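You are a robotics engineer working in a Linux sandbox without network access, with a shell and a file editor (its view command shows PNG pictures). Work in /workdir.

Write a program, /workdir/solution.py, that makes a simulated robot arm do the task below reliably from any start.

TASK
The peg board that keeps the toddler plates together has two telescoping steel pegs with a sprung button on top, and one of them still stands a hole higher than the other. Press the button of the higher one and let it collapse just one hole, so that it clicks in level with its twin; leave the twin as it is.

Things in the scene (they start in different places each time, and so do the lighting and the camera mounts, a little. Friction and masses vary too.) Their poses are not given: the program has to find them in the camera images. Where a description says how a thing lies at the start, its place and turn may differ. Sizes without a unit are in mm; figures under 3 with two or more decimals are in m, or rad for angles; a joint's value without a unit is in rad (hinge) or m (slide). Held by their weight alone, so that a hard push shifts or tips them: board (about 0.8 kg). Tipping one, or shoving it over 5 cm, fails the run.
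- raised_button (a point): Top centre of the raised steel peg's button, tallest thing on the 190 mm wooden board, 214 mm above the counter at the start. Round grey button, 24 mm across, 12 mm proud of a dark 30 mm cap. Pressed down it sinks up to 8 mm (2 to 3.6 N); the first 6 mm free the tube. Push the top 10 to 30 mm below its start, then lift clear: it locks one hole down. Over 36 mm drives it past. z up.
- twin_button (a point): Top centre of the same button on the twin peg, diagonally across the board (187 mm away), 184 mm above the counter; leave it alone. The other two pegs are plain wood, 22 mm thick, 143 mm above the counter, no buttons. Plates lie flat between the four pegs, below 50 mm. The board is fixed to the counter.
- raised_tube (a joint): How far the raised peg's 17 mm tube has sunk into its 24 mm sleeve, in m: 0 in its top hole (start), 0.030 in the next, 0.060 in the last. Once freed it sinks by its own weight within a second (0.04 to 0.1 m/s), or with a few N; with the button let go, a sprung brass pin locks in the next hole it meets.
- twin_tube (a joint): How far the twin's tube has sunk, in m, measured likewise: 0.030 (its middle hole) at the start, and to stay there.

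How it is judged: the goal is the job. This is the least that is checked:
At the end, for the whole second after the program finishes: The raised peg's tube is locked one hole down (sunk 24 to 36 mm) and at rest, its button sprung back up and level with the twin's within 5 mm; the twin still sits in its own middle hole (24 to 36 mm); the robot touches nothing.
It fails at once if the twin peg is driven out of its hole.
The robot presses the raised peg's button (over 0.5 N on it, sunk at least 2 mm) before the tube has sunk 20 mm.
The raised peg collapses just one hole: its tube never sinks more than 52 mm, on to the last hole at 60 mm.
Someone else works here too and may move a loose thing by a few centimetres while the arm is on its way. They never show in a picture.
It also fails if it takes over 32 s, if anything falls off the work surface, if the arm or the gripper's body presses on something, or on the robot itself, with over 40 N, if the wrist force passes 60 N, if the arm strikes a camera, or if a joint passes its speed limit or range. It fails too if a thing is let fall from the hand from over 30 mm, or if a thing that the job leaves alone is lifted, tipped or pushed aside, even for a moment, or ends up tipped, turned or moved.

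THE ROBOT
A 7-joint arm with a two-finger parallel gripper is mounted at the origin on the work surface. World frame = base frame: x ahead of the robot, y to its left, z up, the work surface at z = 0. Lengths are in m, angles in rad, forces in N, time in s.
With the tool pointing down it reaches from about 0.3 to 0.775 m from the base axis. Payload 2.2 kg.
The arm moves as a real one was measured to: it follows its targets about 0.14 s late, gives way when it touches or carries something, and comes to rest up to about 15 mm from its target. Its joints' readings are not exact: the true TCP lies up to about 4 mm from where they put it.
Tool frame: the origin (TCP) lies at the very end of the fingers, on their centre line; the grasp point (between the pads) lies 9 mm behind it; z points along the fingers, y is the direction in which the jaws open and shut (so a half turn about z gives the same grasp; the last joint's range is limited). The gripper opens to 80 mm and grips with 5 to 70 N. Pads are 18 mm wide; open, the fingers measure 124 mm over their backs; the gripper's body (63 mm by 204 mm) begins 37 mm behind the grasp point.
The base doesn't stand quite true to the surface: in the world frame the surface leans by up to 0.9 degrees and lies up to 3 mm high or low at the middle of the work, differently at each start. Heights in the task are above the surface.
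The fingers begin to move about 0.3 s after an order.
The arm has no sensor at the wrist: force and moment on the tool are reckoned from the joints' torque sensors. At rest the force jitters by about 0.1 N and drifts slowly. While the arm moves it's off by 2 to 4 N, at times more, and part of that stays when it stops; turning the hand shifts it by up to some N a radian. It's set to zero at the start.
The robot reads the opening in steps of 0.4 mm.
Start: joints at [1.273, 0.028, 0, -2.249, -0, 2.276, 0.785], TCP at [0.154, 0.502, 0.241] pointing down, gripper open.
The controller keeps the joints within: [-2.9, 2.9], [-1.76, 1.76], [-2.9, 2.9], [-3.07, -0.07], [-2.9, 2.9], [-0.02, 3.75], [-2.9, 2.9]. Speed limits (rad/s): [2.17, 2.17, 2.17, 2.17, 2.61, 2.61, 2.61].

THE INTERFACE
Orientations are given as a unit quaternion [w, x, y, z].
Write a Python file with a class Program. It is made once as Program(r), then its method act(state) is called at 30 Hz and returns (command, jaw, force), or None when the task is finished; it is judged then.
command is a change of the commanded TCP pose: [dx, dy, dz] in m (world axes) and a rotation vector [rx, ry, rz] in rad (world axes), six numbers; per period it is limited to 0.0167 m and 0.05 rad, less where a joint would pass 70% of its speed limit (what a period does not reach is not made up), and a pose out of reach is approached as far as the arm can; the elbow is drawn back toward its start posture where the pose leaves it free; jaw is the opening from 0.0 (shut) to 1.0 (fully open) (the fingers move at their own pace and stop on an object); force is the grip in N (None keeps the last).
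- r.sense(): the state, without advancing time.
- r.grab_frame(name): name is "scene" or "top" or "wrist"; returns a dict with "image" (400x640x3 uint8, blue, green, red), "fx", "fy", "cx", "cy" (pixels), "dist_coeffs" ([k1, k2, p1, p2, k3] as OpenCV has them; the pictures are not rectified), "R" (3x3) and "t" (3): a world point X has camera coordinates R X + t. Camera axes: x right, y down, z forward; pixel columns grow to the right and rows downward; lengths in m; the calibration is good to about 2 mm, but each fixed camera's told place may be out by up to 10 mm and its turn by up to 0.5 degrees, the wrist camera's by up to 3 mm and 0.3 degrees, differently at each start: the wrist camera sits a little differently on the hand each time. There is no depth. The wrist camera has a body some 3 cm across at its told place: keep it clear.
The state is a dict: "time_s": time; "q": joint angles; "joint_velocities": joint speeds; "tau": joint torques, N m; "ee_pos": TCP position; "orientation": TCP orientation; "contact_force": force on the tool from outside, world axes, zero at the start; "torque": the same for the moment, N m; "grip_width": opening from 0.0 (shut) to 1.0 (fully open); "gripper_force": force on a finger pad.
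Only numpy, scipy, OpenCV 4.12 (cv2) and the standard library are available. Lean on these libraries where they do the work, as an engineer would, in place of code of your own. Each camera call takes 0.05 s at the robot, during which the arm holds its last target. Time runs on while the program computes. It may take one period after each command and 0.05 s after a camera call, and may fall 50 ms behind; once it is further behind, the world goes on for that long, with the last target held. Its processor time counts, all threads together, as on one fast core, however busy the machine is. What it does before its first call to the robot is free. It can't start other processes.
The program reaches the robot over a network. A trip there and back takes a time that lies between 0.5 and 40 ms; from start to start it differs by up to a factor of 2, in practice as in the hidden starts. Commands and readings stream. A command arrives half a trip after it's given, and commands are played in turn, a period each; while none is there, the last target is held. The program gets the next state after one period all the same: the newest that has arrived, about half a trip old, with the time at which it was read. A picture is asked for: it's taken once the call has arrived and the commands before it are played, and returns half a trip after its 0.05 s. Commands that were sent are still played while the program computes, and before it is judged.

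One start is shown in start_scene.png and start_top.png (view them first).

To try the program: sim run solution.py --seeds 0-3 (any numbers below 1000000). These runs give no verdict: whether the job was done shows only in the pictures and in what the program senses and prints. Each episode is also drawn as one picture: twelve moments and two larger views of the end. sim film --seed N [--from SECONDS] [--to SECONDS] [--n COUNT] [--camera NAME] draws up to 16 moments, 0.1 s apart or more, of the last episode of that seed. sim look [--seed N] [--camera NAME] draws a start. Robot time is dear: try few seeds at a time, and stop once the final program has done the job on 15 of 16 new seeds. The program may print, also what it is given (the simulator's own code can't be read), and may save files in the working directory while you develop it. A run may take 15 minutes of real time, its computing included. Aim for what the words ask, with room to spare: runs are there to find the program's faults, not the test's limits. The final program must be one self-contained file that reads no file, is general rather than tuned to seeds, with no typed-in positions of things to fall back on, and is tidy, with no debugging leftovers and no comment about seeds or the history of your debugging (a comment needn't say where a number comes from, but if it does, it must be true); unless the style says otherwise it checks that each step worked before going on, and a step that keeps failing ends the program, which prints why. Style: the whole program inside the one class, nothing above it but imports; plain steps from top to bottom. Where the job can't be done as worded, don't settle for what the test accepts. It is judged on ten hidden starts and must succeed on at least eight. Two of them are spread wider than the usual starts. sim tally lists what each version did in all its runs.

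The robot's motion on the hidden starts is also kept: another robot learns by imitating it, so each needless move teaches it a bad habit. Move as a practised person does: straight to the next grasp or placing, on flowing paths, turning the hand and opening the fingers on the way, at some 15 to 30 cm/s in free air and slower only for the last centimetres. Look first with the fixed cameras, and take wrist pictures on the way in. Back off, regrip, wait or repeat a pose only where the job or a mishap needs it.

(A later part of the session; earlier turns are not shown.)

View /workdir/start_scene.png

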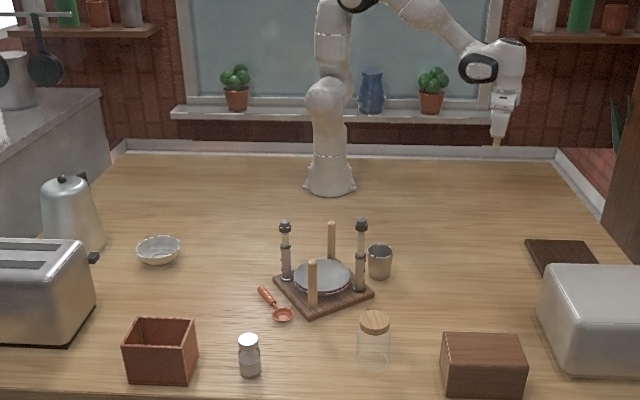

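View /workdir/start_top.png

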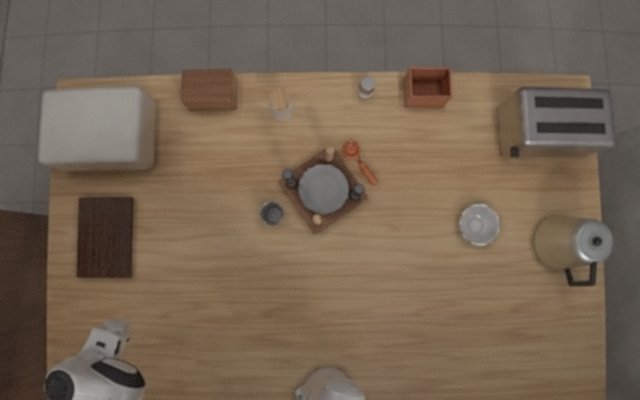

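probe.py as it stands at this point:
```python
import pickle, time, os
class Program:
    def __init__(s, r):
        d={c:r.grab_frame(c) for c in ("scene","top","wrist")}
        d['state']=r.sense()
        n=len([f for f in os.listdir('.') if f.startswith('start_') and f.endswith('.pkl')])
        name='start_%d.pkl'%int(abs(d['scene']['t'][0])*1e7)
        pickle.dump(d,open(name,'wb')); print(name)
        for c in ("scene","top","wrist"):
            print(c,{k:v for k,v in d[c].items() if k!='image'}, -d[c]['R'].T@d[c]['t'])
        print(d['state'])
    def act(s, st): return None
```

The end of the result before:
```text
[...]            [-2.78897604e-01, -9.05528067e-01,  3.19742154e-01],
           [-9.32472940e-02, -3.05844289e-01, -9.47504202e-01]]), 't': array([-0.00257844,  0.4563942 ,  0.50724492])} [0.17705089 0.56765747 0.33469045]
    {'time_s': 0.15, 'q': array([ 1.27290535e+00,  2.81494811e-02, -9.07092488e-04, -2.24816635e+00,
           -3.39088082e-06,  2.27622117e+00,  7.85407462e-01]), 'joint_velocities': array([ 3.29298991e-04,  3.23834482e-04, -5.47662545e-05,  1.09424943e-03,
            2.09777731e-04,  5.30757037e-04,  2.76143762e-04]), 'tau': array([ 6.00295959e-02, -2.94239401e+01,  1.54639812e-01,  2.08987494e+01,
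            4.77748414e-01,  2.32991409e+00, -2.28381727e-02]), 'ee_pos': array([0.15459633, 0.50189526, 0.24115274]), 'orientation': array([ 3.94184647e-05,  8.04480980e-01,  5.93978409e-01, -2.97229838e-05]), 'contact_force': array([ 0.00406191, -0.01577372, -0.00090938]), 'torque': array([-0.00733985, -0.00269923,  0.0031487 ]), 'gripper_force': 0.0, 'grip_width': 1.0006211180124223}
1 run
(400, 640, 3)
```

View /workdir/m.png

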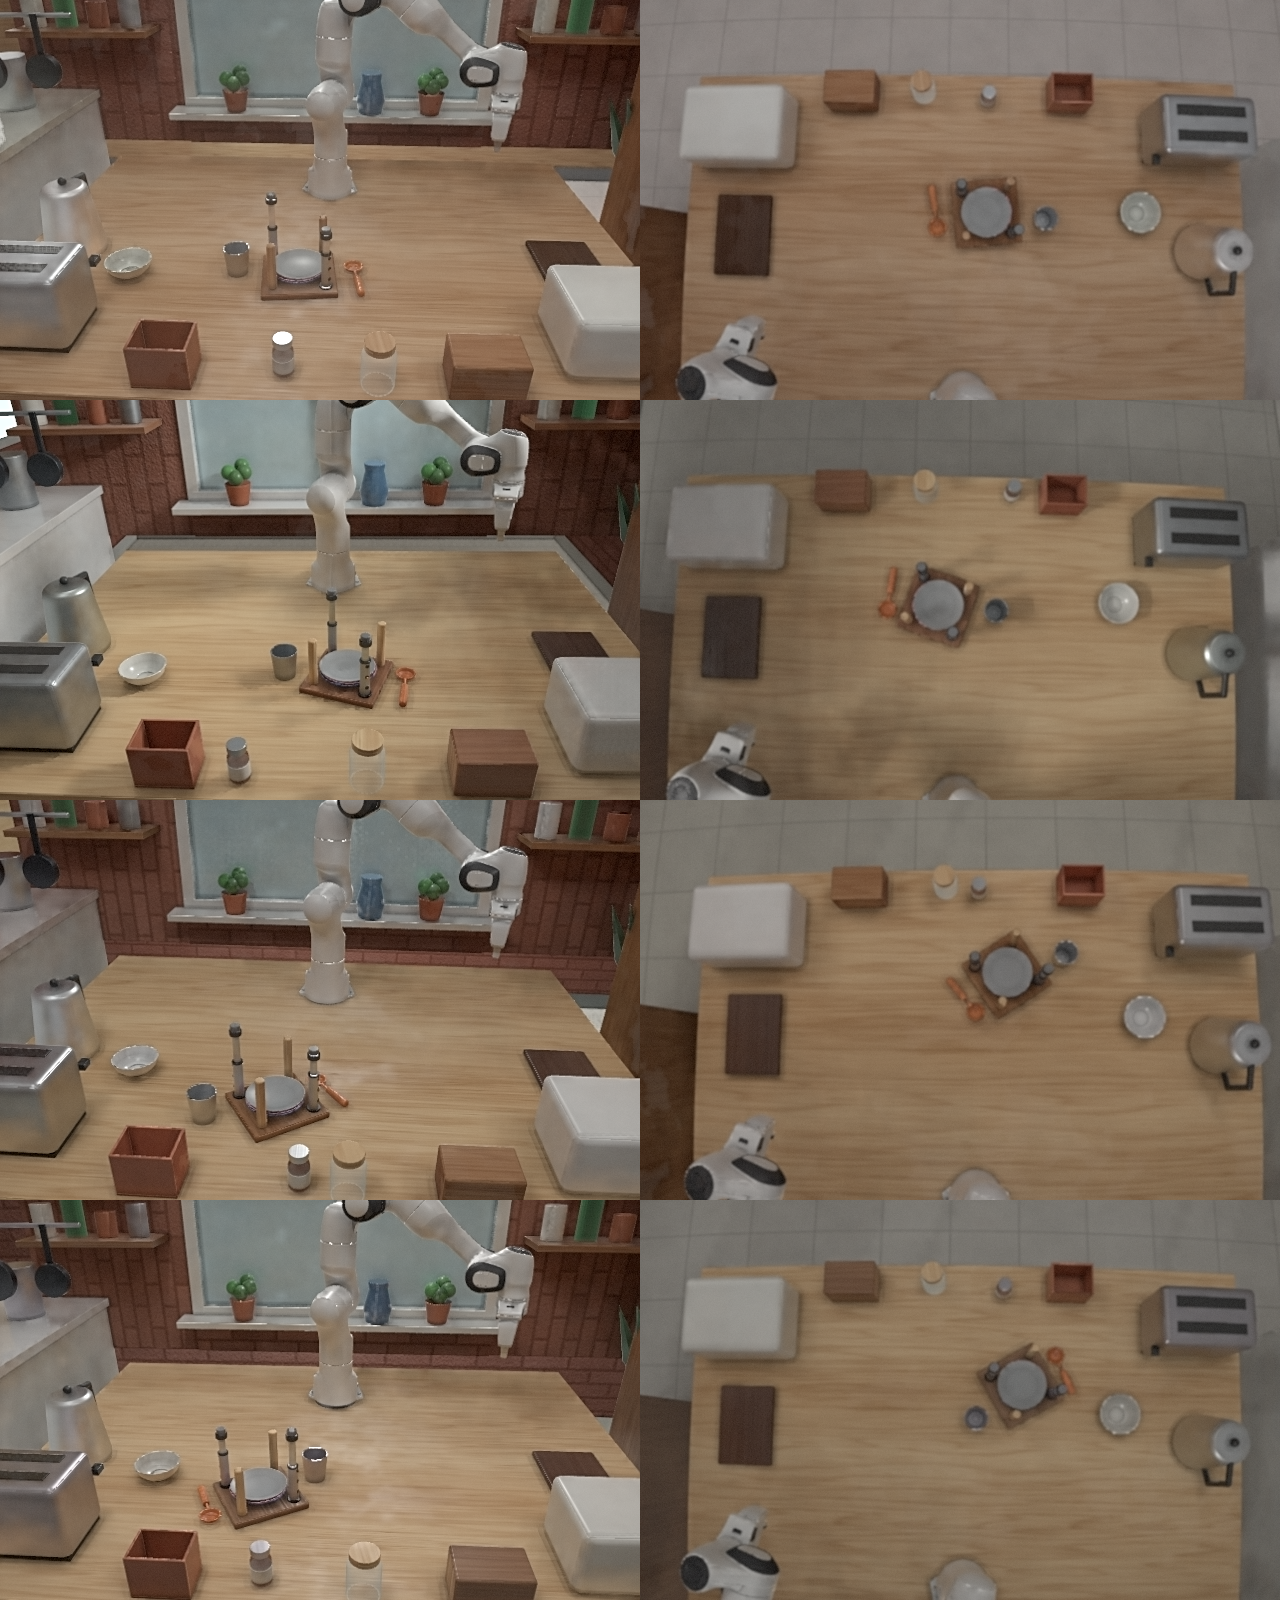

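```bash
cd /workdir; sed -i '/print(c,/d;/print(d\[/d;/for c in ("scene","top","wrist"):$/d' probe.py; sim run probe.py --seeds 1-11 | grep -E "seed|start_"; python3 -c "
import cv2,numpy as np
ims=[cv2.imread(f'pics/look_{i}.png') for i in range(1,9)]
c=[(300,245),(345,210),(345,250),(298,205),(275,280),(367,172),(260,275),(380,185)]
o=[cv2.resize(i[y-70:y+70,x-70:x+70],None,fx=3.4,fy=3.4,interpolation=cv2.INTER_CUBIC) for i,(x,y) in zip(ims,c)]
cv2.imwrite('m.png',np.vstack([np.hstack(o[0::2]),np.hstack(o[1::2])]))"
```

View /workdir/m.png

View /workdir/pics/look_9.png

```text
seed 1: ran (1.46 s)
    start_283118.pkl
seed 2: ran (1.46 s)
    start_44287.pkl
seed 3: ran (1.46 s)
    start_359275.pkl
seed 4: ran (1.45 s)
    start_220760.pkl
seed 5: ran (1.45 s)
    start_376710.pkl
seed 6: ran (1.45 s)
    start_238461.pkl
seed 7: ran (1.45 s)
    start_107485.pkl
seed 8: ran (1.45 s)
    start_377570.pkl
seed 9: ran (1.46 s)
    start_196625.pkl
seed 10: ran (1.46 s)
    start_213051.pkl
seed 11: ran (1.45 s)
    start_62512.pkl
```

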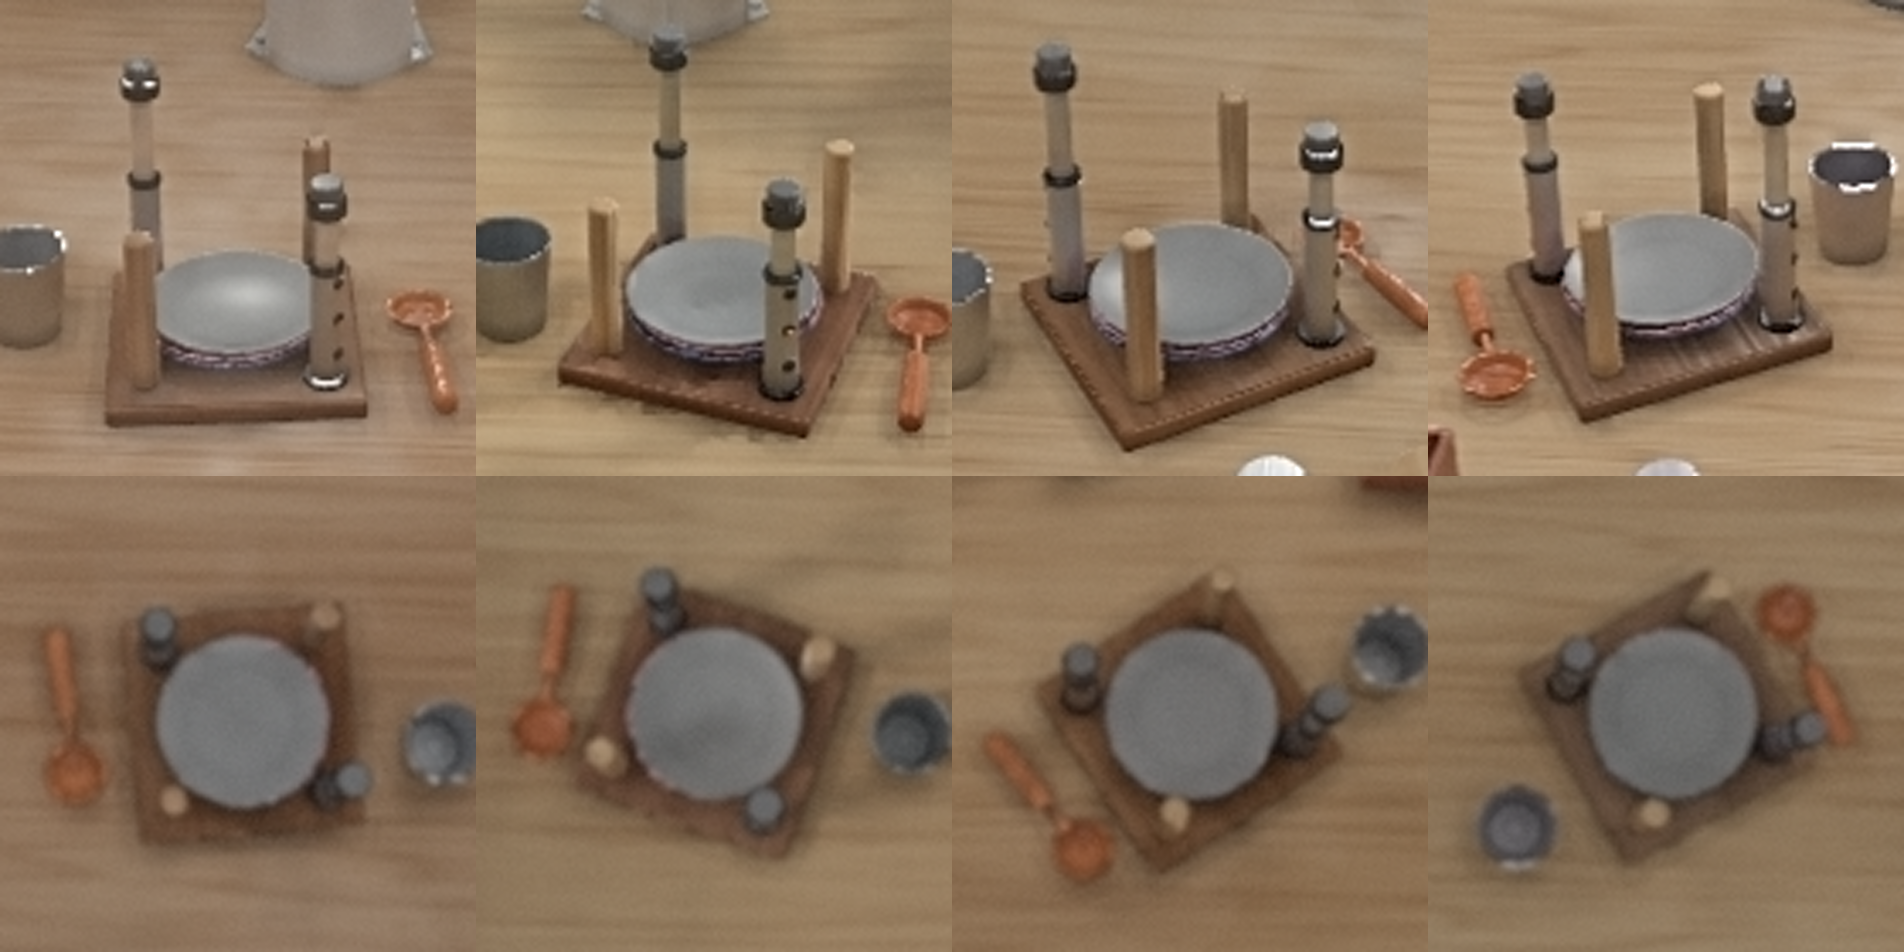

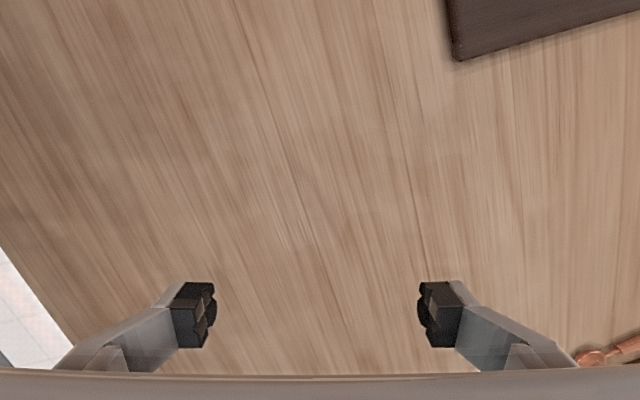

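```bash
cd /workdir; mkdir -p d; i=0; for n in 102553 283118 44287 359275 220760 376710 238461 107485 377570 196625 213051 62512; do mv start_$n.pkl d/s$i.pkl; i=$((i+1)); done; python3 -c "
import cv2,numpy as np,pickle
D=[pickle.load(open(f'd/s{i}.pkl','rb')) for i in range(4,12)]
o=[np.vstack([d['scene']['image'][160:360,190:450],d['top']['image'][90:290,190:450]]) for d in D]
cv2.imwrite('m.png',cv2.resize(np.vstack([np.hstack(o[:4]),np.hstack(o[4:])]),None,fx=1.8,fy=1.8,interpolation=cv2.INTER_CUBIC))
for d in D: print([(np.round(-d[c]['R'].T@d[c]['t'],3),round(d[c]['fx'])) for c in ('scene','top','wrist')])"
```

View /workdir/m.png

```text
[(array([1.723, 0.074, 0.804]), 545), (array([0.434, 0.007, 1.39 ]), 473), (array([0.177, 0.568, 0.335]), 277)]
[(array([1.718, 0.065, 0.816]), 545), (array([ 0.411, -0.007,  1.393]), 473), (array([0.177, 0.568, 0.335]), 277)]
[(array([1.715, 0.081, 0.816]), 545), (array([0.415, 0.013, 1.368]), 473), (array([0.177, 0.568, 0.335]), 277)]
[(array([1.672, 0.052, 0.805]), 545), (array([ 0.378, -0.007,  1.373]), 473), (array([0.177, 0.568, 0.335]), 277)]
[(array([1.709, 0.094, 0.807]), 545), (array([0.414, 0.025, 1.402]), 473), (array([0.177, 0.568, 0.335]), 277)]
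[(array([1.68 , 0.078, 0.811]), 545), (array([0.438, 0.015, 1.383]), 473), (array([0.177, 0.568, 0.335]), 277)]
[(array([1.722, 0.064, 0.788]), 545), (array([ 0.417, -0.006,  1.388]), 473), (array([0.177, 0.568, 0.335]), 277)]
[(array([1.68 , 0.072, 0.831]), 545), (array([0.407, 0.019, 1.396]), 473), (array([0.177, 0.568, 0.335]), 277)]
```

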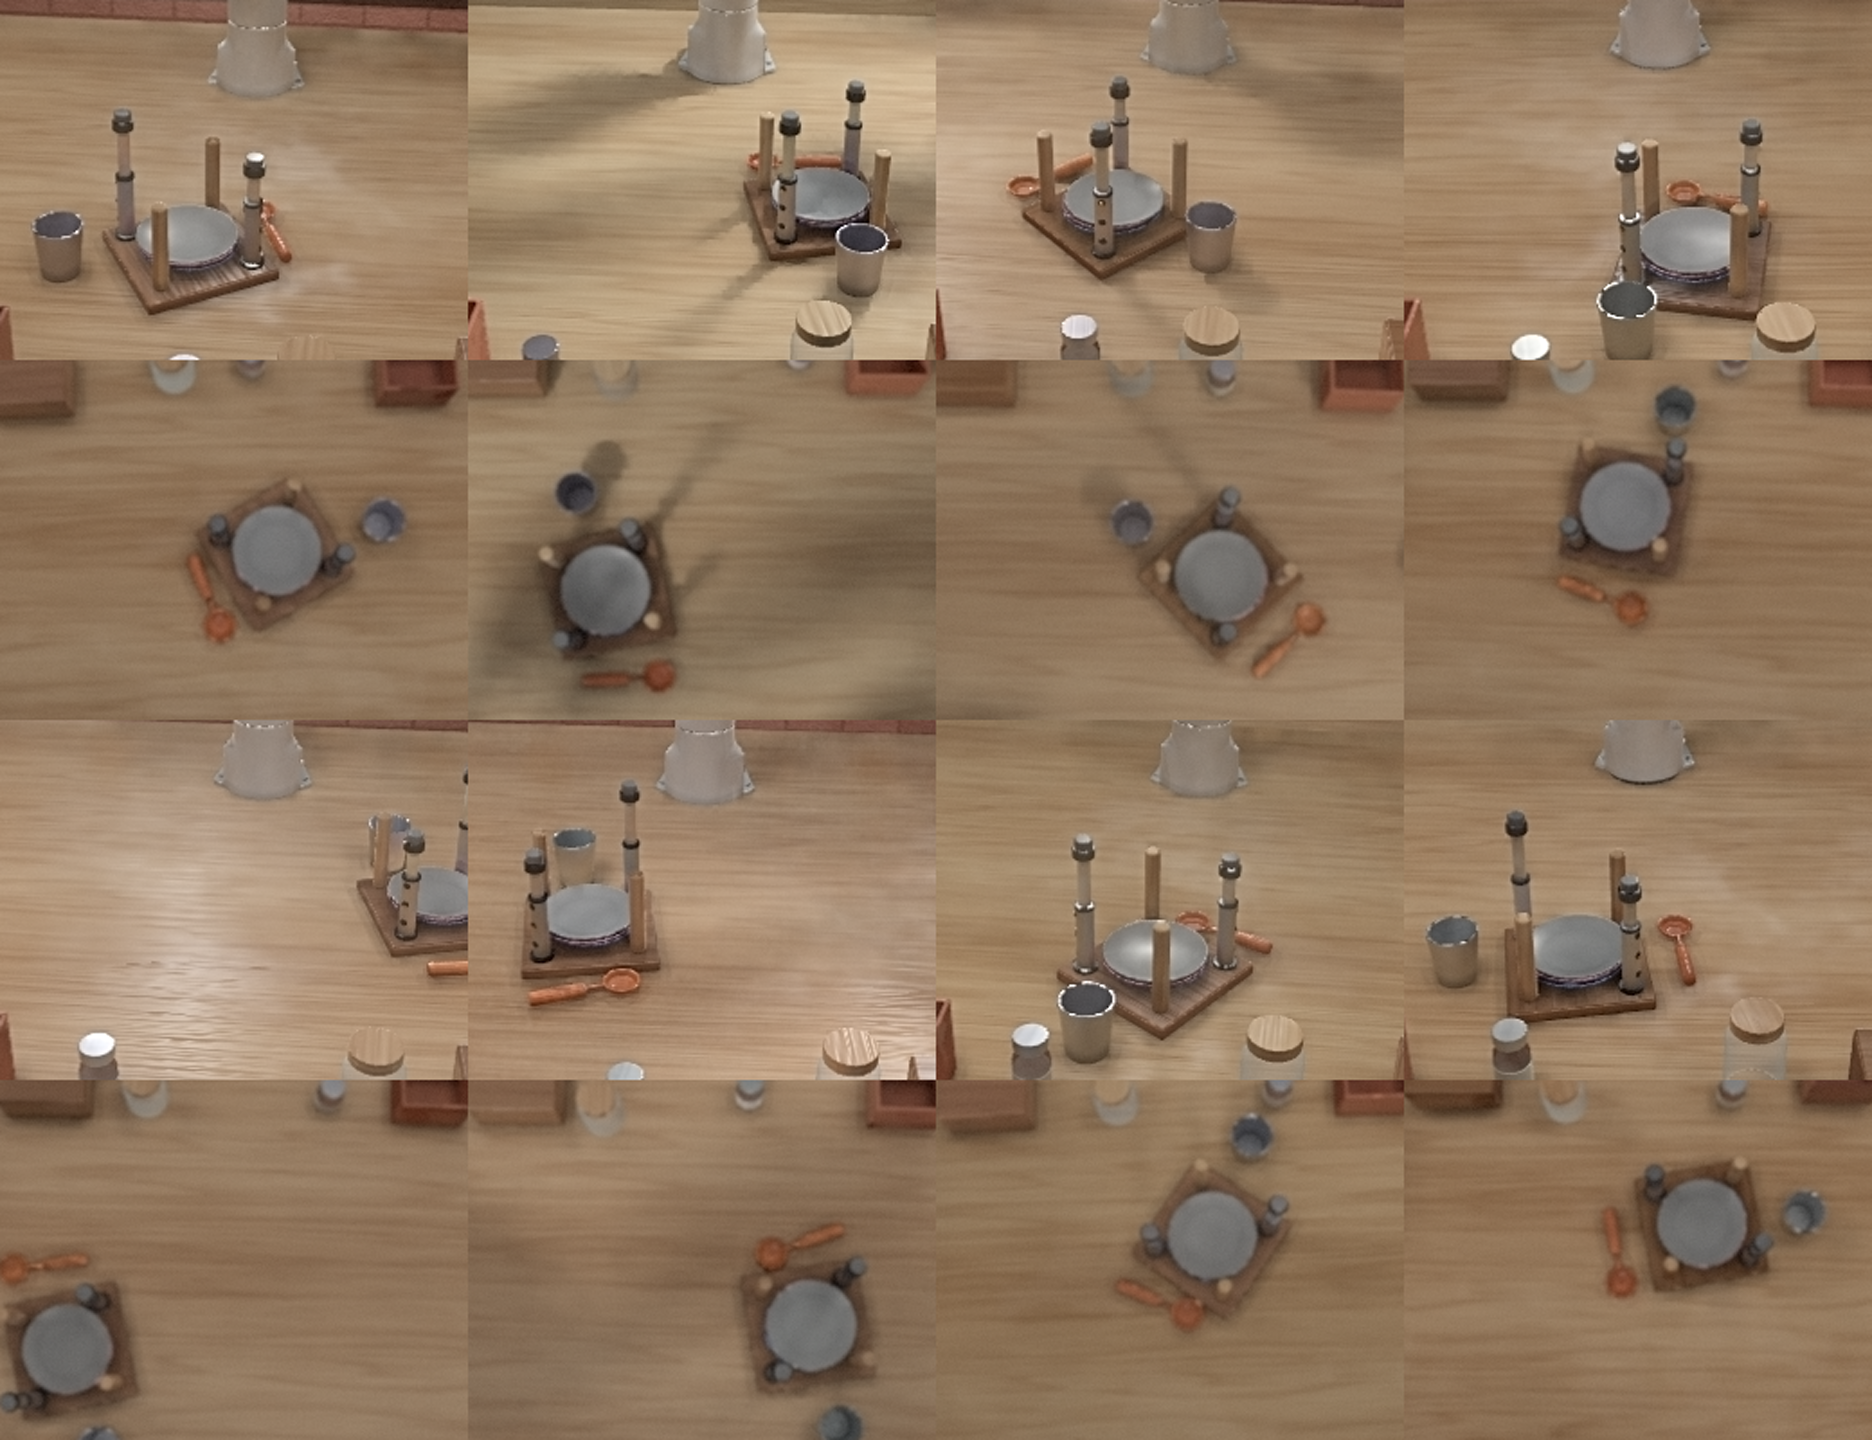

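```bash
cd /workdir; cat > vis.py <<'E'
import cv2, numpy as np
class V:
    RAISED_Z, TWIN_Z, SPAN = 0.214, 0.184, 0.187
    PLATE_Z, PLATE_R = 0.04, 0.075
    @staticmethod
    def project(frame, points):
        cam = points @ frame["R"].T + frame["t"]
        xy = cam[..., :2] / np.maximum(cam[..., 2:], 1e-3)
        r2 = np.minimum((xy ** 2).sum(-1, keepdims=True), 4.0)
        k1, k2, _, _, k3 = frame["dist_coeffs"]
        xy = xy * (1 + r2 * (k1 + r2 * (k2 + r2 * k3)))
        return (xy * [frame["fx"], frame["fy"]] + [frame["cx"], frame["cy"]]).astype(np.float32)
    @staticmethod
    def sample(image, pixels):
        flat = pixels.reshape(-1, pixels.shape[-2], 2)
        return cv2.remap(image, flat, None, cv2.INTER_LINEAR, borderMode=cv2.BORDER_REPLICATE).reshape(pixels.shape[:-1])
    @staticmethod
    def greyness(image):
        blue, _, red = cv2.split(image.astype(np.float32))
        warmth = (red - blue) / (red + blue + 10)
        return np.clip(1 - warmth / np.median(warmth[::8, ::8]), 0, 1)
    def find_plate(self, top, grey):
        cell = 0.004
        x, y = np.meshgrid(np.arange(0.15, 0.95, cell), np.arange(-0.55, 0.55, cell))
        grid = np.dstack([x, y, np.full_like(x, self.PLATE_Z)])
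        pixels = self.project(top, grid)
        radius = np.hypot(*np.mgrid[-25:26, -25:26]) * cell
        disc = (radius < self.PLATE_R - 0.005).astype(np.float32)
        ring = ((radius > self.PLATE_R + 0.003) & (radius < 0.095)).astype(np.float32)
        kernel = disc / disc.sum() - ring / ring.sum()
        light = np.log(cv2.cvtColor(top["image"], cv2.COLOR_BGR2GRAY).astype(np.float32) + 10)
        greyer = cv2.filter2D(self.sample(grey, pixels), -1, kernel)
        lighter = cv2.filter2D(self.sample(light, pixels), -1, kernel)
        score = greyer + np.minimum(lighter, 0.3)
        best = np.unravel_index(score.argmax(), score.shape)
        s2=score.copy(); s2[np.hypot(x-x[best],y-y[best])<0.08]=-1
        self.dbg=[score.max(), greyer[best], lighter[best], s2.max()]
        return grid[best][:2]
    def find(self, top, scene):
        grey = self.greyness(top["image"])
        centre = self.find_plate(top, grey)
        yaws = np.radians(np.arange(0, 360, 2))
        arms = self.SPAN / 2 * np.c_[np.cos(yaws), np.sin(yaws)]
        def lift(xy, z):
            return np.concatenate([np.repeat(xy[:, None], len(z), 1), np.broadcast_to(np.array(z)[None, :, None], (len(xy), len(z), 1))], -1)
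        axes = np.concatenate([lift(centre + arms, np.linspace(0.1, self.RAISED_Z, 8)), lift(centre - arms, np.linspace(0.1, self.TWIN_Z, 8))], 1)
        steel = self.sample(cv2.GaussianBlur(grey,(0,0),1.5), self.project(top, axes)).mean(1)
        light = cv2.cvtColor(scene["image"], cv2.COLOR_BGR2GRAY)
        light = np.log(cv2.morphologyEx(light, cv2.MORPH_OPEN, np.ones((3, 3))).astype(np.float32) + 10)
        dark = cv2.blur(light, (25, 25)) - cv2.blur(light, (9, 7))
        caps = dark * cv2.blur(self.greyness(scene["image"]), (9, 11))
        shifts = np.mgrid[-12:13, -12:13].reshape(2, -1).T.astype(np.float32)
        pix = self.project(scene, axes[:, [7, 15]] - [0, 0, 0.02])
        seen = self.sample(caps, pix[:, :, None] + shifts)
        pair = np.sqrt(np.maximum(seen, 0).prod(1))
        score = pair.max(1) * steel
        b = score.argmax()
        other = np.roll(score, -b)[45:135].max()
        self.dbg += [steel[b], steel.max(), pair[b].max(), score[b], other, *shifts[pair[b].argmax()]]
        return axes[b, 7], axes[b, 15]
if __name__=="__main__":
    import pickle,time
    v=V(); o=[]
    for i in range(12):
        d=pickle.load(open(f'd/s{i}.pkl','rb')); t=time.process_time()
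        a,b=v.find(d['top'],d['scene']); print(i,a.round(3),b.round(3),np.round(v.dbg,2),round(time.process_time()-t,3))
        c=[]
        for n in('scene','top'):
            im=cv2.resize(d[n]['image'],None,fx=2,fy=2); p=v.project(d[n],np.array([a,b,(a+b)/2*[1,1,.5]]))*2+.5
            cv2.circle(im,tuple(p[0].astype(int)),3,(0,0,255),-1);cv2.circle(im,tuple(p[1].astype(int)),3,(0,255,0),-1)
            x,y=p[2].astype(int); c.append(im[y-120:y+120,x-130:x+130])
        o.append(np.vstack(c))
    cv2.imwrite('m.png',np.vstack([np.hstack(o[:6]),np.hstack(o[6:])]))
E
python3 vis.py
```

View /workdir/m.png

```text
0 [ 0.47  -0.13   0.214] [0.59  0.014 0.184] [ 1.21  0.91  0.48  0.71  0.84  0.84  0.18  0.16  0.04 -1.   -6.  ] 0.119
1 [0.462 0.025 0.214] [0.63  0.107 0.184] [ 1.14  0.84  0.4   0.7   0.89  0.89  0.27  0.24  0.01 -4.    4.  ] 0.095
2 [ 0.615 -0.177  0.214] [0.653 0.005 0.184] [ 1.18  0.88  0.44  0.75  0.68  0.68  0.32  0.22  0.04  2.   -2.  ] 0.083
3 [ 0.604 -0.084  0.214] [ 0.552 -0.264  0.184] [1.16 0.86 0.35 0.61 0.78 0.78 0.24 0.18 0.02 4.   2.  ] 0.085
4 [ 0.56  -0.152  0.214] [0.612 0.028 0.184] [ 1.19  0.89  0.35  0.63  0.86  0.86  0.19  0.16  0.08 -1.   -7.  ] 0.087
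5 [0.581 0.108 0.214] [0.423 0.208 0.184] [ 1.18  0.88  0.48  0.71  0.86  0.86  0.21  0.18  0.07 -4.   -4.  ] 0.081
6 [ 0.648 -0.078  0.214] [ 0.461 -0.078  0.184] [ 1.08  0.78  0.32  0.66  0.74  0.74  0.12  0.09  0.03 -2.   -2.  ] 0.073
7 [ 0.705 -0.018  0.214] [0.595 0.134 0.184] [ 1.18  0.88  0.44  0.71  0.81  0.81  0.28  0.22  0.05  3.   -6.  ] 0.081
8 [0.359 0.328 0.214] [0.517 0.228 0.184] [1.12 0.82 0.36 0.59 0.65 0.65 0.14 0.09 0.   1.   5.  ] 0.082
9 [ 0.428 -0.086  0.214] [ 0.584 -0.19   0.184] [ 1.19  0.89  0.41  0.68  0.71  0.71  0.18  0.13  0.02  0.   -2.  ] 0.083
10 [ 0.639 -0.115  0.214] [0.613 0.071 0.184] [1.1  0.82 0.28 0.7  0.75 0.75 0.21 0.15 0.04 2.   1.  ] 0.085
11 [ 0.562 -0.144  0.214] [0.666 0.012 0.184] [ 1.17  0.87  0.42  0.72  0.77  0.77  0.28  0.21  0.03 -6.    1.  ] 0.086
```

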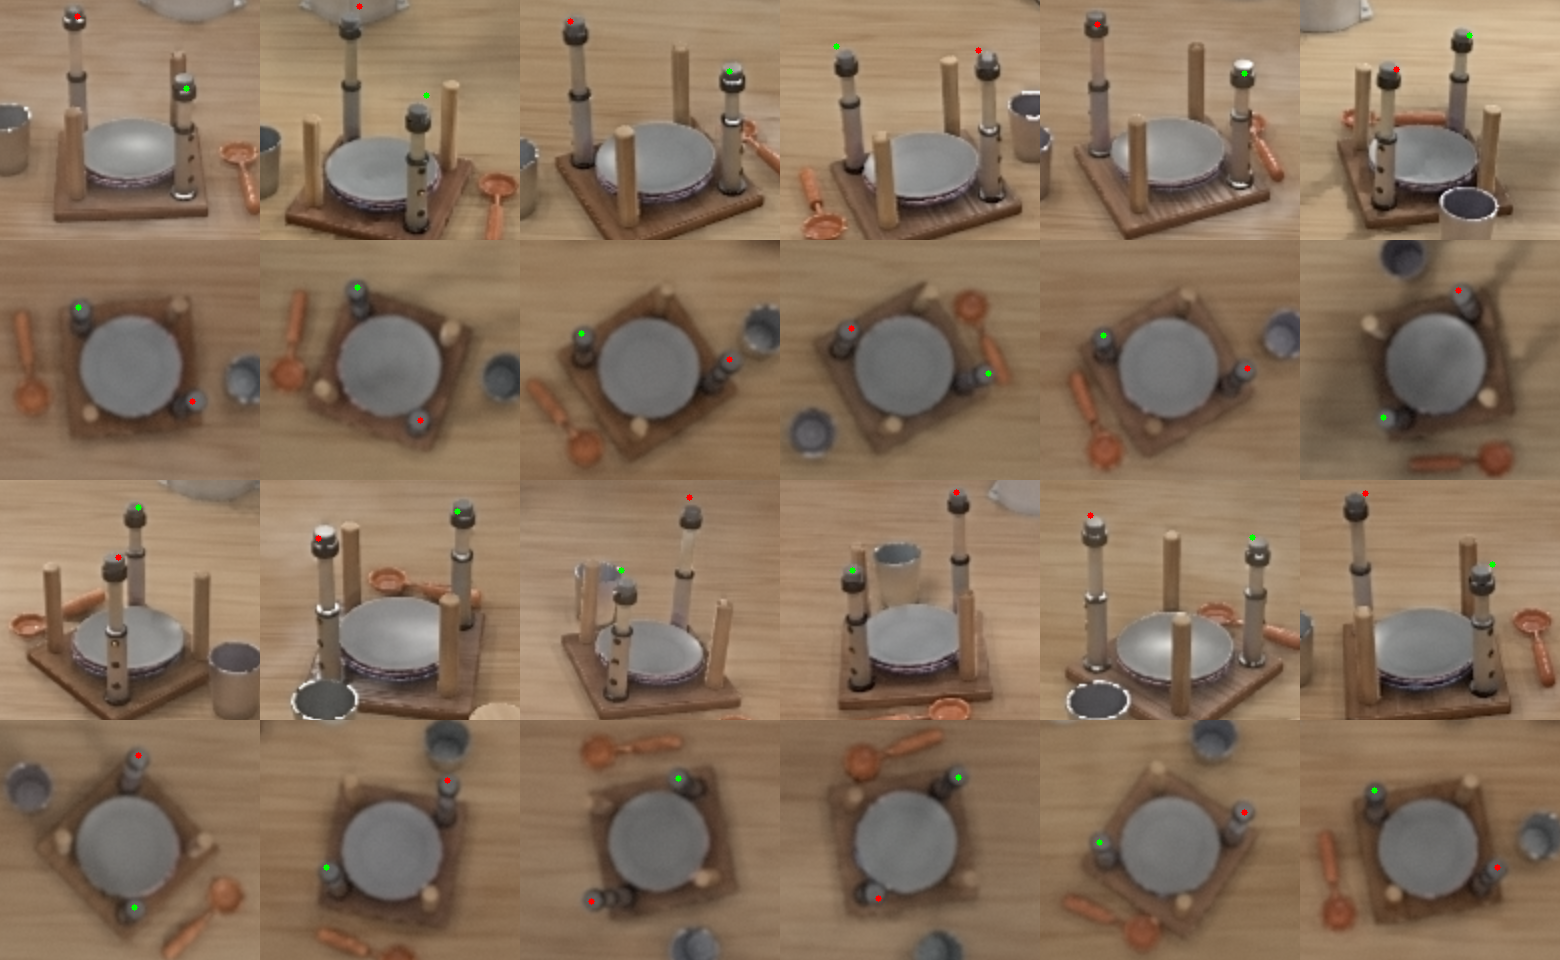

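```bash
cd /workdir; (sed '/^if __name__/,$d' vis.py; cat <<'E'
import pickle
class Program(V):
    def __init__(s,r):
        s.r=r; s.g=s.run(); s.log=[]; s.fr=[]
    def act(s,st):
        s.st=st
        d=next(s.g,None)
        if d is None:
            pickle.dump((s.log,s.fr,s.a,s.b),open('d/p_%d.pkl'%int(abs(s.key)*1e7),'wb')); return None
        s.cmd=s.cmd+d; s.log.append((st,s.cmd.copy()))
        return np.r_[d,0,0,0],0.0,20.
    def run(s):
        s.cmd=s.st['ee_pos'].copy()
        top=s.r.grab_frame('top'); sc=s.r.grab_frame('scene'); s.key=sc['t'][0]
        s.a,s.b=s.find(top,sc)
        for goal,n,shots in ((s.a+[0,0,.07],90,(45,55,65,75,85)),(s.a+[0,0,.07],20,(19,)),(s.a+[0,0,.02],40,(15,25,)),(s.a+[0,0,.02],20,(19,))):
            p0=s.cmd.copy()
            for i in range(n):
                u=(i+1)/n; u=u*u*(3-2*u)
                yield p0+(goal-p0)*u-s.cmd
                if i in shots: s.fr.append((s.r.grab_frame('wrist'),s.r.sense()))
E
) > probe2.py; sim run probe2.py --seeds 0,7,8; ls d; cat > show.py <<'E'
import pickle,cv2,numpy as np
from vis import V
rows=[]
for k in (102553,107485,377570):
    log,fr,a,b=pickle.load(open(f'd/p_{k}.pkl','rb'))
    print(a)
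    for st,c in log[::8]: print(round(st['time_s'],2),(c*1e3).round(1),((st['ee_pos']-c)*1e3).round(1),st['contact_force'].round(2),round(st['grip_width'],2),st['orientation'].round(3))
    r=[]
    for j in (1,3,5,7):
        f=fr[j][0]; im=f['image'].copy()
        for p in V.project(f,np.array([a,b])): cv2.circle(im,tuple(p.astype(int)),2,(0,0,255),-1)
        r.append(im)
    rows.append(np.vstack(r))
cv2.imwrite('m.png',np.hstack(rows))
E
python3 show.py
```

View /workdir/m.png

```text
seed 0: ran (7.52 s)
  peaks (forces smoothed over 0.04 s; joint_speed as a share of its limit): {'wrist_N': 1.46, 'joint_speed': 0.3}
seed 7: ran (7.53 s)
  peaks (forces smoothed over 0.04 s; joint_speed as a share of its limit): {'wrist_N': 1.48, 'joint_speed': 0.34}
seed 8: ran (7.52 s)
  peaks (forces smoothed over 0.04 s; joint_speed as a share of its limit): {'wrist_N': 0.51, 'joint_speed': 0.1}
seed 0 drawn, picture: /workdir/pics/film_15_0.png
seed 7 drawn, picture: /workdir/pics/film_15_7.png
seed 8 drawn, picture: /workdir/pics/film_15_8.png
3 run
p_102553.pkl
p_107485.pkl
p_377570.pkl
s0.pkl
s1.pkl
s10.pkl
s11.pkl
s2.pkl
s3.pkl
s4.pkl
s5.pkl
s6.pkl
s7.pkl
s8.pkl
s9.pkl
[ 0.46989936 -0.12962516  0.214     ]
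0.0 [154.7 501.7 241.2] [-0.1  0.2 -0. ] [0. 0. 0.] 1.0 [ 0.     0.804  0.594 -0.   ]
0.37 [163.4 484.2 242.4] [-6.9 16.4 -1.9] [-1.46 -0.1   0.13] 1.0 [ 0.001  0.806  0.592 -0.001]
0.63 [184.1 442.8 245.2] [-13.3  39.2 -10.1] [-0.83  1.5  -0.69] 0.76 [ 0.005  0.808  0.59  -0.008]
0.9 [214.1 382.8 249.2] [-15.2  52.6 -10.3] [-0.48  2.08 -1.31] 0.43 [ 0.004  0.809  0.588 -0.012]
1.17 [250.7 309.4 254.2] [-15.4  59.6  -9.1] [-1.48  1.68 -0.17] 0.1 [ 0.003  0.809  0.588 -0.01 ]
1.43 [291.3 228.1 259.7] [-15.5  61.   -8.9] [-1.16  1.26 -0.32] 0.0 [ 0.003  0.809  0.588 -0.009]
1.75 [333.2 144.1 265.4] [-11.2  45.6  -6.4] [-0.45  1.1  -2.1 ] 0.0 [-0.002  0.81   0.587 -0.007]
2.02 [373.8  62.8 270.9] [-21.5  55.8  -9.2] [-1.84  2.1  -0.91] 0.0 [-0.003  0.808  0.589 -0.004]
2.33 [410.4 -10.5 275.9] [-26.9  50.2  -5.9] [-0.85  1.44 -1.92] 0.0 [-0.008  0.807  0.59   0.009]
2.66 [440.4 -70.5 280. ] [-25.4  37.7  -1.6] [-1.83  1.32 -0.78] 0.0 [-0.001  0.806  0.592  0.012]
2.98 [ 461.1 -111.9  282.8] [-18.6  24.2  -1.1] [-0.52  2.02 -1.26] 0.0 [0.002 0.806 0.592 0.007]
3.29 [ 469.8 -129.4  284. ] [-9.4  8.3 -1.4] [-1.12  0.65 -0.41] 0.0 [0.003 0.806 0.592 0.004]
3.56 [ 469.9 -129.6  284. ] [-4.5  2.3 -2.1] [-2.43  1.64 -0.5 ] 0.0 [0.004 0.806 0.592 0.001]
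3.83 [ 469.9 -129.6  284. ] [-4.2  3.1 -1.8] [-1.81  0.66 -1.33] 0.0 [ 0.005  0.806  0.592 -0.   ]
4.14 [ 469.9 -129.6  283.2] [-4.4  2.6 -0.7] [-1.79  1.15 -0.96] 0.0 [ 0.005  0.806  0.592 -0.001]
4.41 [ 469.9 -129.6  274.7] [-4.7  2.8  6. ] [-1.79  0.74 -1.92] 0.0 [ 0.004  0.806  0.592 -0.002]
4.72 [ 469.9 -129.6  260.9] [-2.3  1.7 10. ] [-1.32  0.8   0.29] 0.0 [ 0.003  0.806  0.592 -0.006]
4.99 [ 469.9 -129.6  246.4] [-0.7  1.4 11.5] [-1.19  0.33 -0.29] 0.0 [ 0.003  0.806  0.592 -0.007]
5.31 [ 469.9 -129.6  236.1] [-0.7  1.3  7.7] [ 0.38  0.49 -0.76] 0.0 [ 0.002  0.806  0.592 -0.008]
5.58 [ 469.9 -129.6  234. ] [-0.7  1.2  2.2] [-0.34  0.17 -0.55] 0.0 [ 0.002  0.806  0.592 -0.008]
5.84 [ 469.9 -129.6  234. ] [-0.6  1.1  1.5] [-0.68  0.25 -0.55] 0.0 [ 0.002  0.806  0.592 -0.008]
6.11 [ 469.9 -129.6  234. ] [-0.6  1.1  1.7] [-0.67  0.45 -0.96] 0.0 [ 0.002  0.806  0.592 -0.008]
[ 0.70495792 -0.01764309  0.214     ]
0.0 [154.8 501.7 241.2] [-0.2  0.2 -0. ] [0. 0. 0.] 1.0 [ 0.     0.804  0.594 -0.   ]
0.37 [170.  487.3 242.3] [-12.5  13.4  -1.4] [-0.66  0.97  0.44] 1.0 [ 0.     0.806  0.592 -0.   ]
0.63 [206.1 453.3 245.2] [-24.5  32.5  -8.7] [-1.7   1.56 -1.5 ] 0.76 [ 0.004  0.807  0.59  -0.005]
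0.9 [258.4 403.9 249.2] [-29.7  43.2 -10.4] [-0.72  0.72  0.13] 0.43 [ 0.002  0.808  0.588 -0.007]
1.17 [322.3 343.6 254.2] [-34.1  47.8  -9.2] [-1.39 -0.39 -0.36] 0.1 [-0.     0.809  0.588 -0.005]
1.43 [393.2 276.7 259.7] [-38.   48.3  -9.4] [-1.18  1.11  1.19] 0.0 [-0.002  0.809  0.588 -0.002]
1.75 [466.4 207.6 265.4] [-38.7  31.   -5.8] [ 0.26 -1.71  0.5 ] 0.0 [-0.005  0.809  0.588  0.005]
2.02 [537.2 140.7 270.9] [-54.2  38.8  -0.8] [-0.56  1.05  1.45] 0.0 [0.001 0.806 0.591 0.009]
2.34 [601.2  80.3 275.9] [-50.3  34.5  -1.7] [-0.97  1.67  0.03] 0.0 [0.004 0.806 0.591 0.006]
2.66 [653.5  31.  280. ] [-41.3  24.5  -1.6] [-1.1   0.36 -0.1 ] 0.0 [0.007 0.807 0.59  0.002]
2.98 [689.5  -3.1 282.8] [-28.9  13.9  -1.7] [-1.62  0.55 -0.28] 0.0 [ 0.009  0.808  0.59  -0.002]
3.29 [704.8 -17.5 284. ] [-13.7   3.2  -2.7] [0.52 1.22 1.05] 0.0 [ 0.009  0.808  0.59  -0.005]
3.56 [705.  -17.6 284. ] [-5.   0.4 -3.9] [-1.67 -0.06  0.29] 0.0 [ 0.006  0.807  0.59  -0.003]
3.83 [705.  -17.6 284. ] [-3.4  3.4 -3.9] [-1.15 -1.31 -1.44] 0.0 [0.001 0.806 0.591 0.002]
4.14 [705.  -17.6 283.2] [-2.8  3.  -4. ] [-1.11 -0.15 -0.38] 0.0 [-0.001  0.804  0.594  0.003]
4.41 [705.  -17.6 274.7] [-2.9  3.1  3. ] [-0.69 -0.19  0.48] 0.0 [-0.002  0.802  0.597  0.002]
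4.72 [705.  -17.6 260.9] [-2.1  2.8  7.6] [0.39 0.26 1.69] 0.0 [-0.005  0.801  0.599 -0.   ]
4.99 [705.  -17.6 246.4] [-0.2  2.6  9. ] [-0.43 -0.24  1.34] 0.0 [-0.004  0.8    0.6   -0.   ]
5.31 [705.  -17.6 236.1] [-0.   2.5  5.2] [-1.27 -0.24  0.9 ] 0.0 [-0.004  0.8    0.599 -0.001]
5.58 [705.  -17.6 234. ] [-0.2  2.5 -0. ] [-1.17  1.19  0.26] 0.0 [-0.004  0.8    0.599 -0.001]
5.84 [705.  -17.6 234. ] [-0.1  2.5 -1. ] [-0.15  0.4   0.62] 0.0 [-0.004  0.8    0.599 -0.001]
6.11 [705.  -17.6 234. ] [-0.   2.5 -1.4] [-0.14  0.26  1.01] 0.0 [-0.005  0.8    0.599 -0.001]
[0.3587075  0.32754745 0.214     ]
0.0 [154.7 501.8 241.2] [-0.1  0.1 -0. ] [0. 0. 0.] 1.0 [ 0.     0.804  0.594 -0.   ]
0.37 [160.3 497.  242.4] [-4.7  4.6 -1.2] [ 0.74  0.77 -0.18] 1.0 [ 0.     0.805  0.593 -0.   ]
0.63 [173.7 485.6 245.2] [-10.   13.   -4.5] [-0.79  1.02 -0.4 ] 0.76 [ 0.001  0.808  0.59  -0.   ]
0.9 [193.1 469.  249.2] [-11.4  20.2  -9.9] [-0.75  1.41 -1.04] 0.43 [ 0.002  0.808  0.589 -0.002]
1.17 [216.8 448.8 254.2] [-12.4  23.3 -10.7] [ 0.02  1.42 -1.47] 0.1 [ 0.001  0.808  0.589 -0.002]
1.43 [243.1 426.3 259.7] [-13.6  24.1 -10. ] [-0.78  1.65 -0.54] 0.0 [-0.     0.809  0.588 -0.003]
1.75 [270.2 403.1 265.4] [-9.8 20.6 -8.9] [0.14 2.93 0.63] 0.0 [-0.003  0.809  0.587 -0.004]
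2.02 [296.5 380.7 270.9] [-13.7  23.5  -9.7] [-0.1   1.8  -0.02] 0.0 [-0.003  0.809  0.588 -0.003]
2.33 [320.2 360.4 275.9] [-11.2  21.1  -9.2] [-1.07  2.26 -0.27] 0.0 [-0.003  0.809  0.588 -0.003]
2.66 [339.6 343.9 280. ] [-8.5 16.8 -9.3] [-0.71  0.57  0.38] 0.0 [-0.004  0.809  0.588 -0.003]
2.98 [353.  332.4 282.8] [-5.6 11.5 -9.7] [ 0.27  1.24 -0.9 ] 0.0 [-0.004  0.809  0.588 -0.002]
3.29 [358.6 327.6 284. ] [-1.9  6.2 -9.7] [ 0.47  0.91 -0.68] 0.0 [-0.005  0.809  0.588 -0.002]
3.56 [358.7 327.5 284. ] [ 0.3  3.8 -9.5] [-0.14  1.29 -0.36] 0.0 [-0.004  0.809  0.588 -0.002]
3.83 [358.7 327.5 284. ] [ 0.1  4.  -9.4] [ 0.53  1.74 -0.71] 0.0 [-0.004  0.809  0.588 -0.001]
4.14 [358.7 327.5 283.2] [ 0.3  3.7 -8.4] [ 0.16  1.63 -0.89] 0.0 [-0.003  0.809  0.588 -0.001]
4.41 [358.7 327.5 274.7] [0.5 3.5 0.1] [ 0.42  2.03 -0.63] 0.0 [-0.002  0.808  0.589 -0.001]
4.72 [358.7 327.5 260.9] [-1.1  1.5  9.4] [0.42 2.36 0.38] 0.0 [-0.001  0.808  0.589 -0.003]
4.99 [358.7 327.5 246.4] [-1.6  0.7 11.7] [-0.39  1.81  0.67] 0.0 [ 0.     0.808  0.589 -0.002]
5.31 [358.7 327.5 236.1] [-1.1  0.6  7.3] [ 1.03 -0.08 -0.06] 0.0 [ 0.002  0.808  0.59  -0.003]
5.58 [358.7 327.5 234. ] [-0.9  0.4  1.9] [ 0.91  2.36 -0.37] 0.0 [ 0.003  0.807  0.59  -0.004]
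5.84 [358.7 327.5 234. ] [-0.8  0.4  1.1] [ 0.69  1.35 -0.27] 0.0 [ 0.003  0.807  0.59  -0.004]
6.11 [358.7 327.5 234. ] [-0.7  0.3  1.1] [0.59 0.78 0.03] 0.0 [ 0.004  0.807  0.59  -0.004]
```

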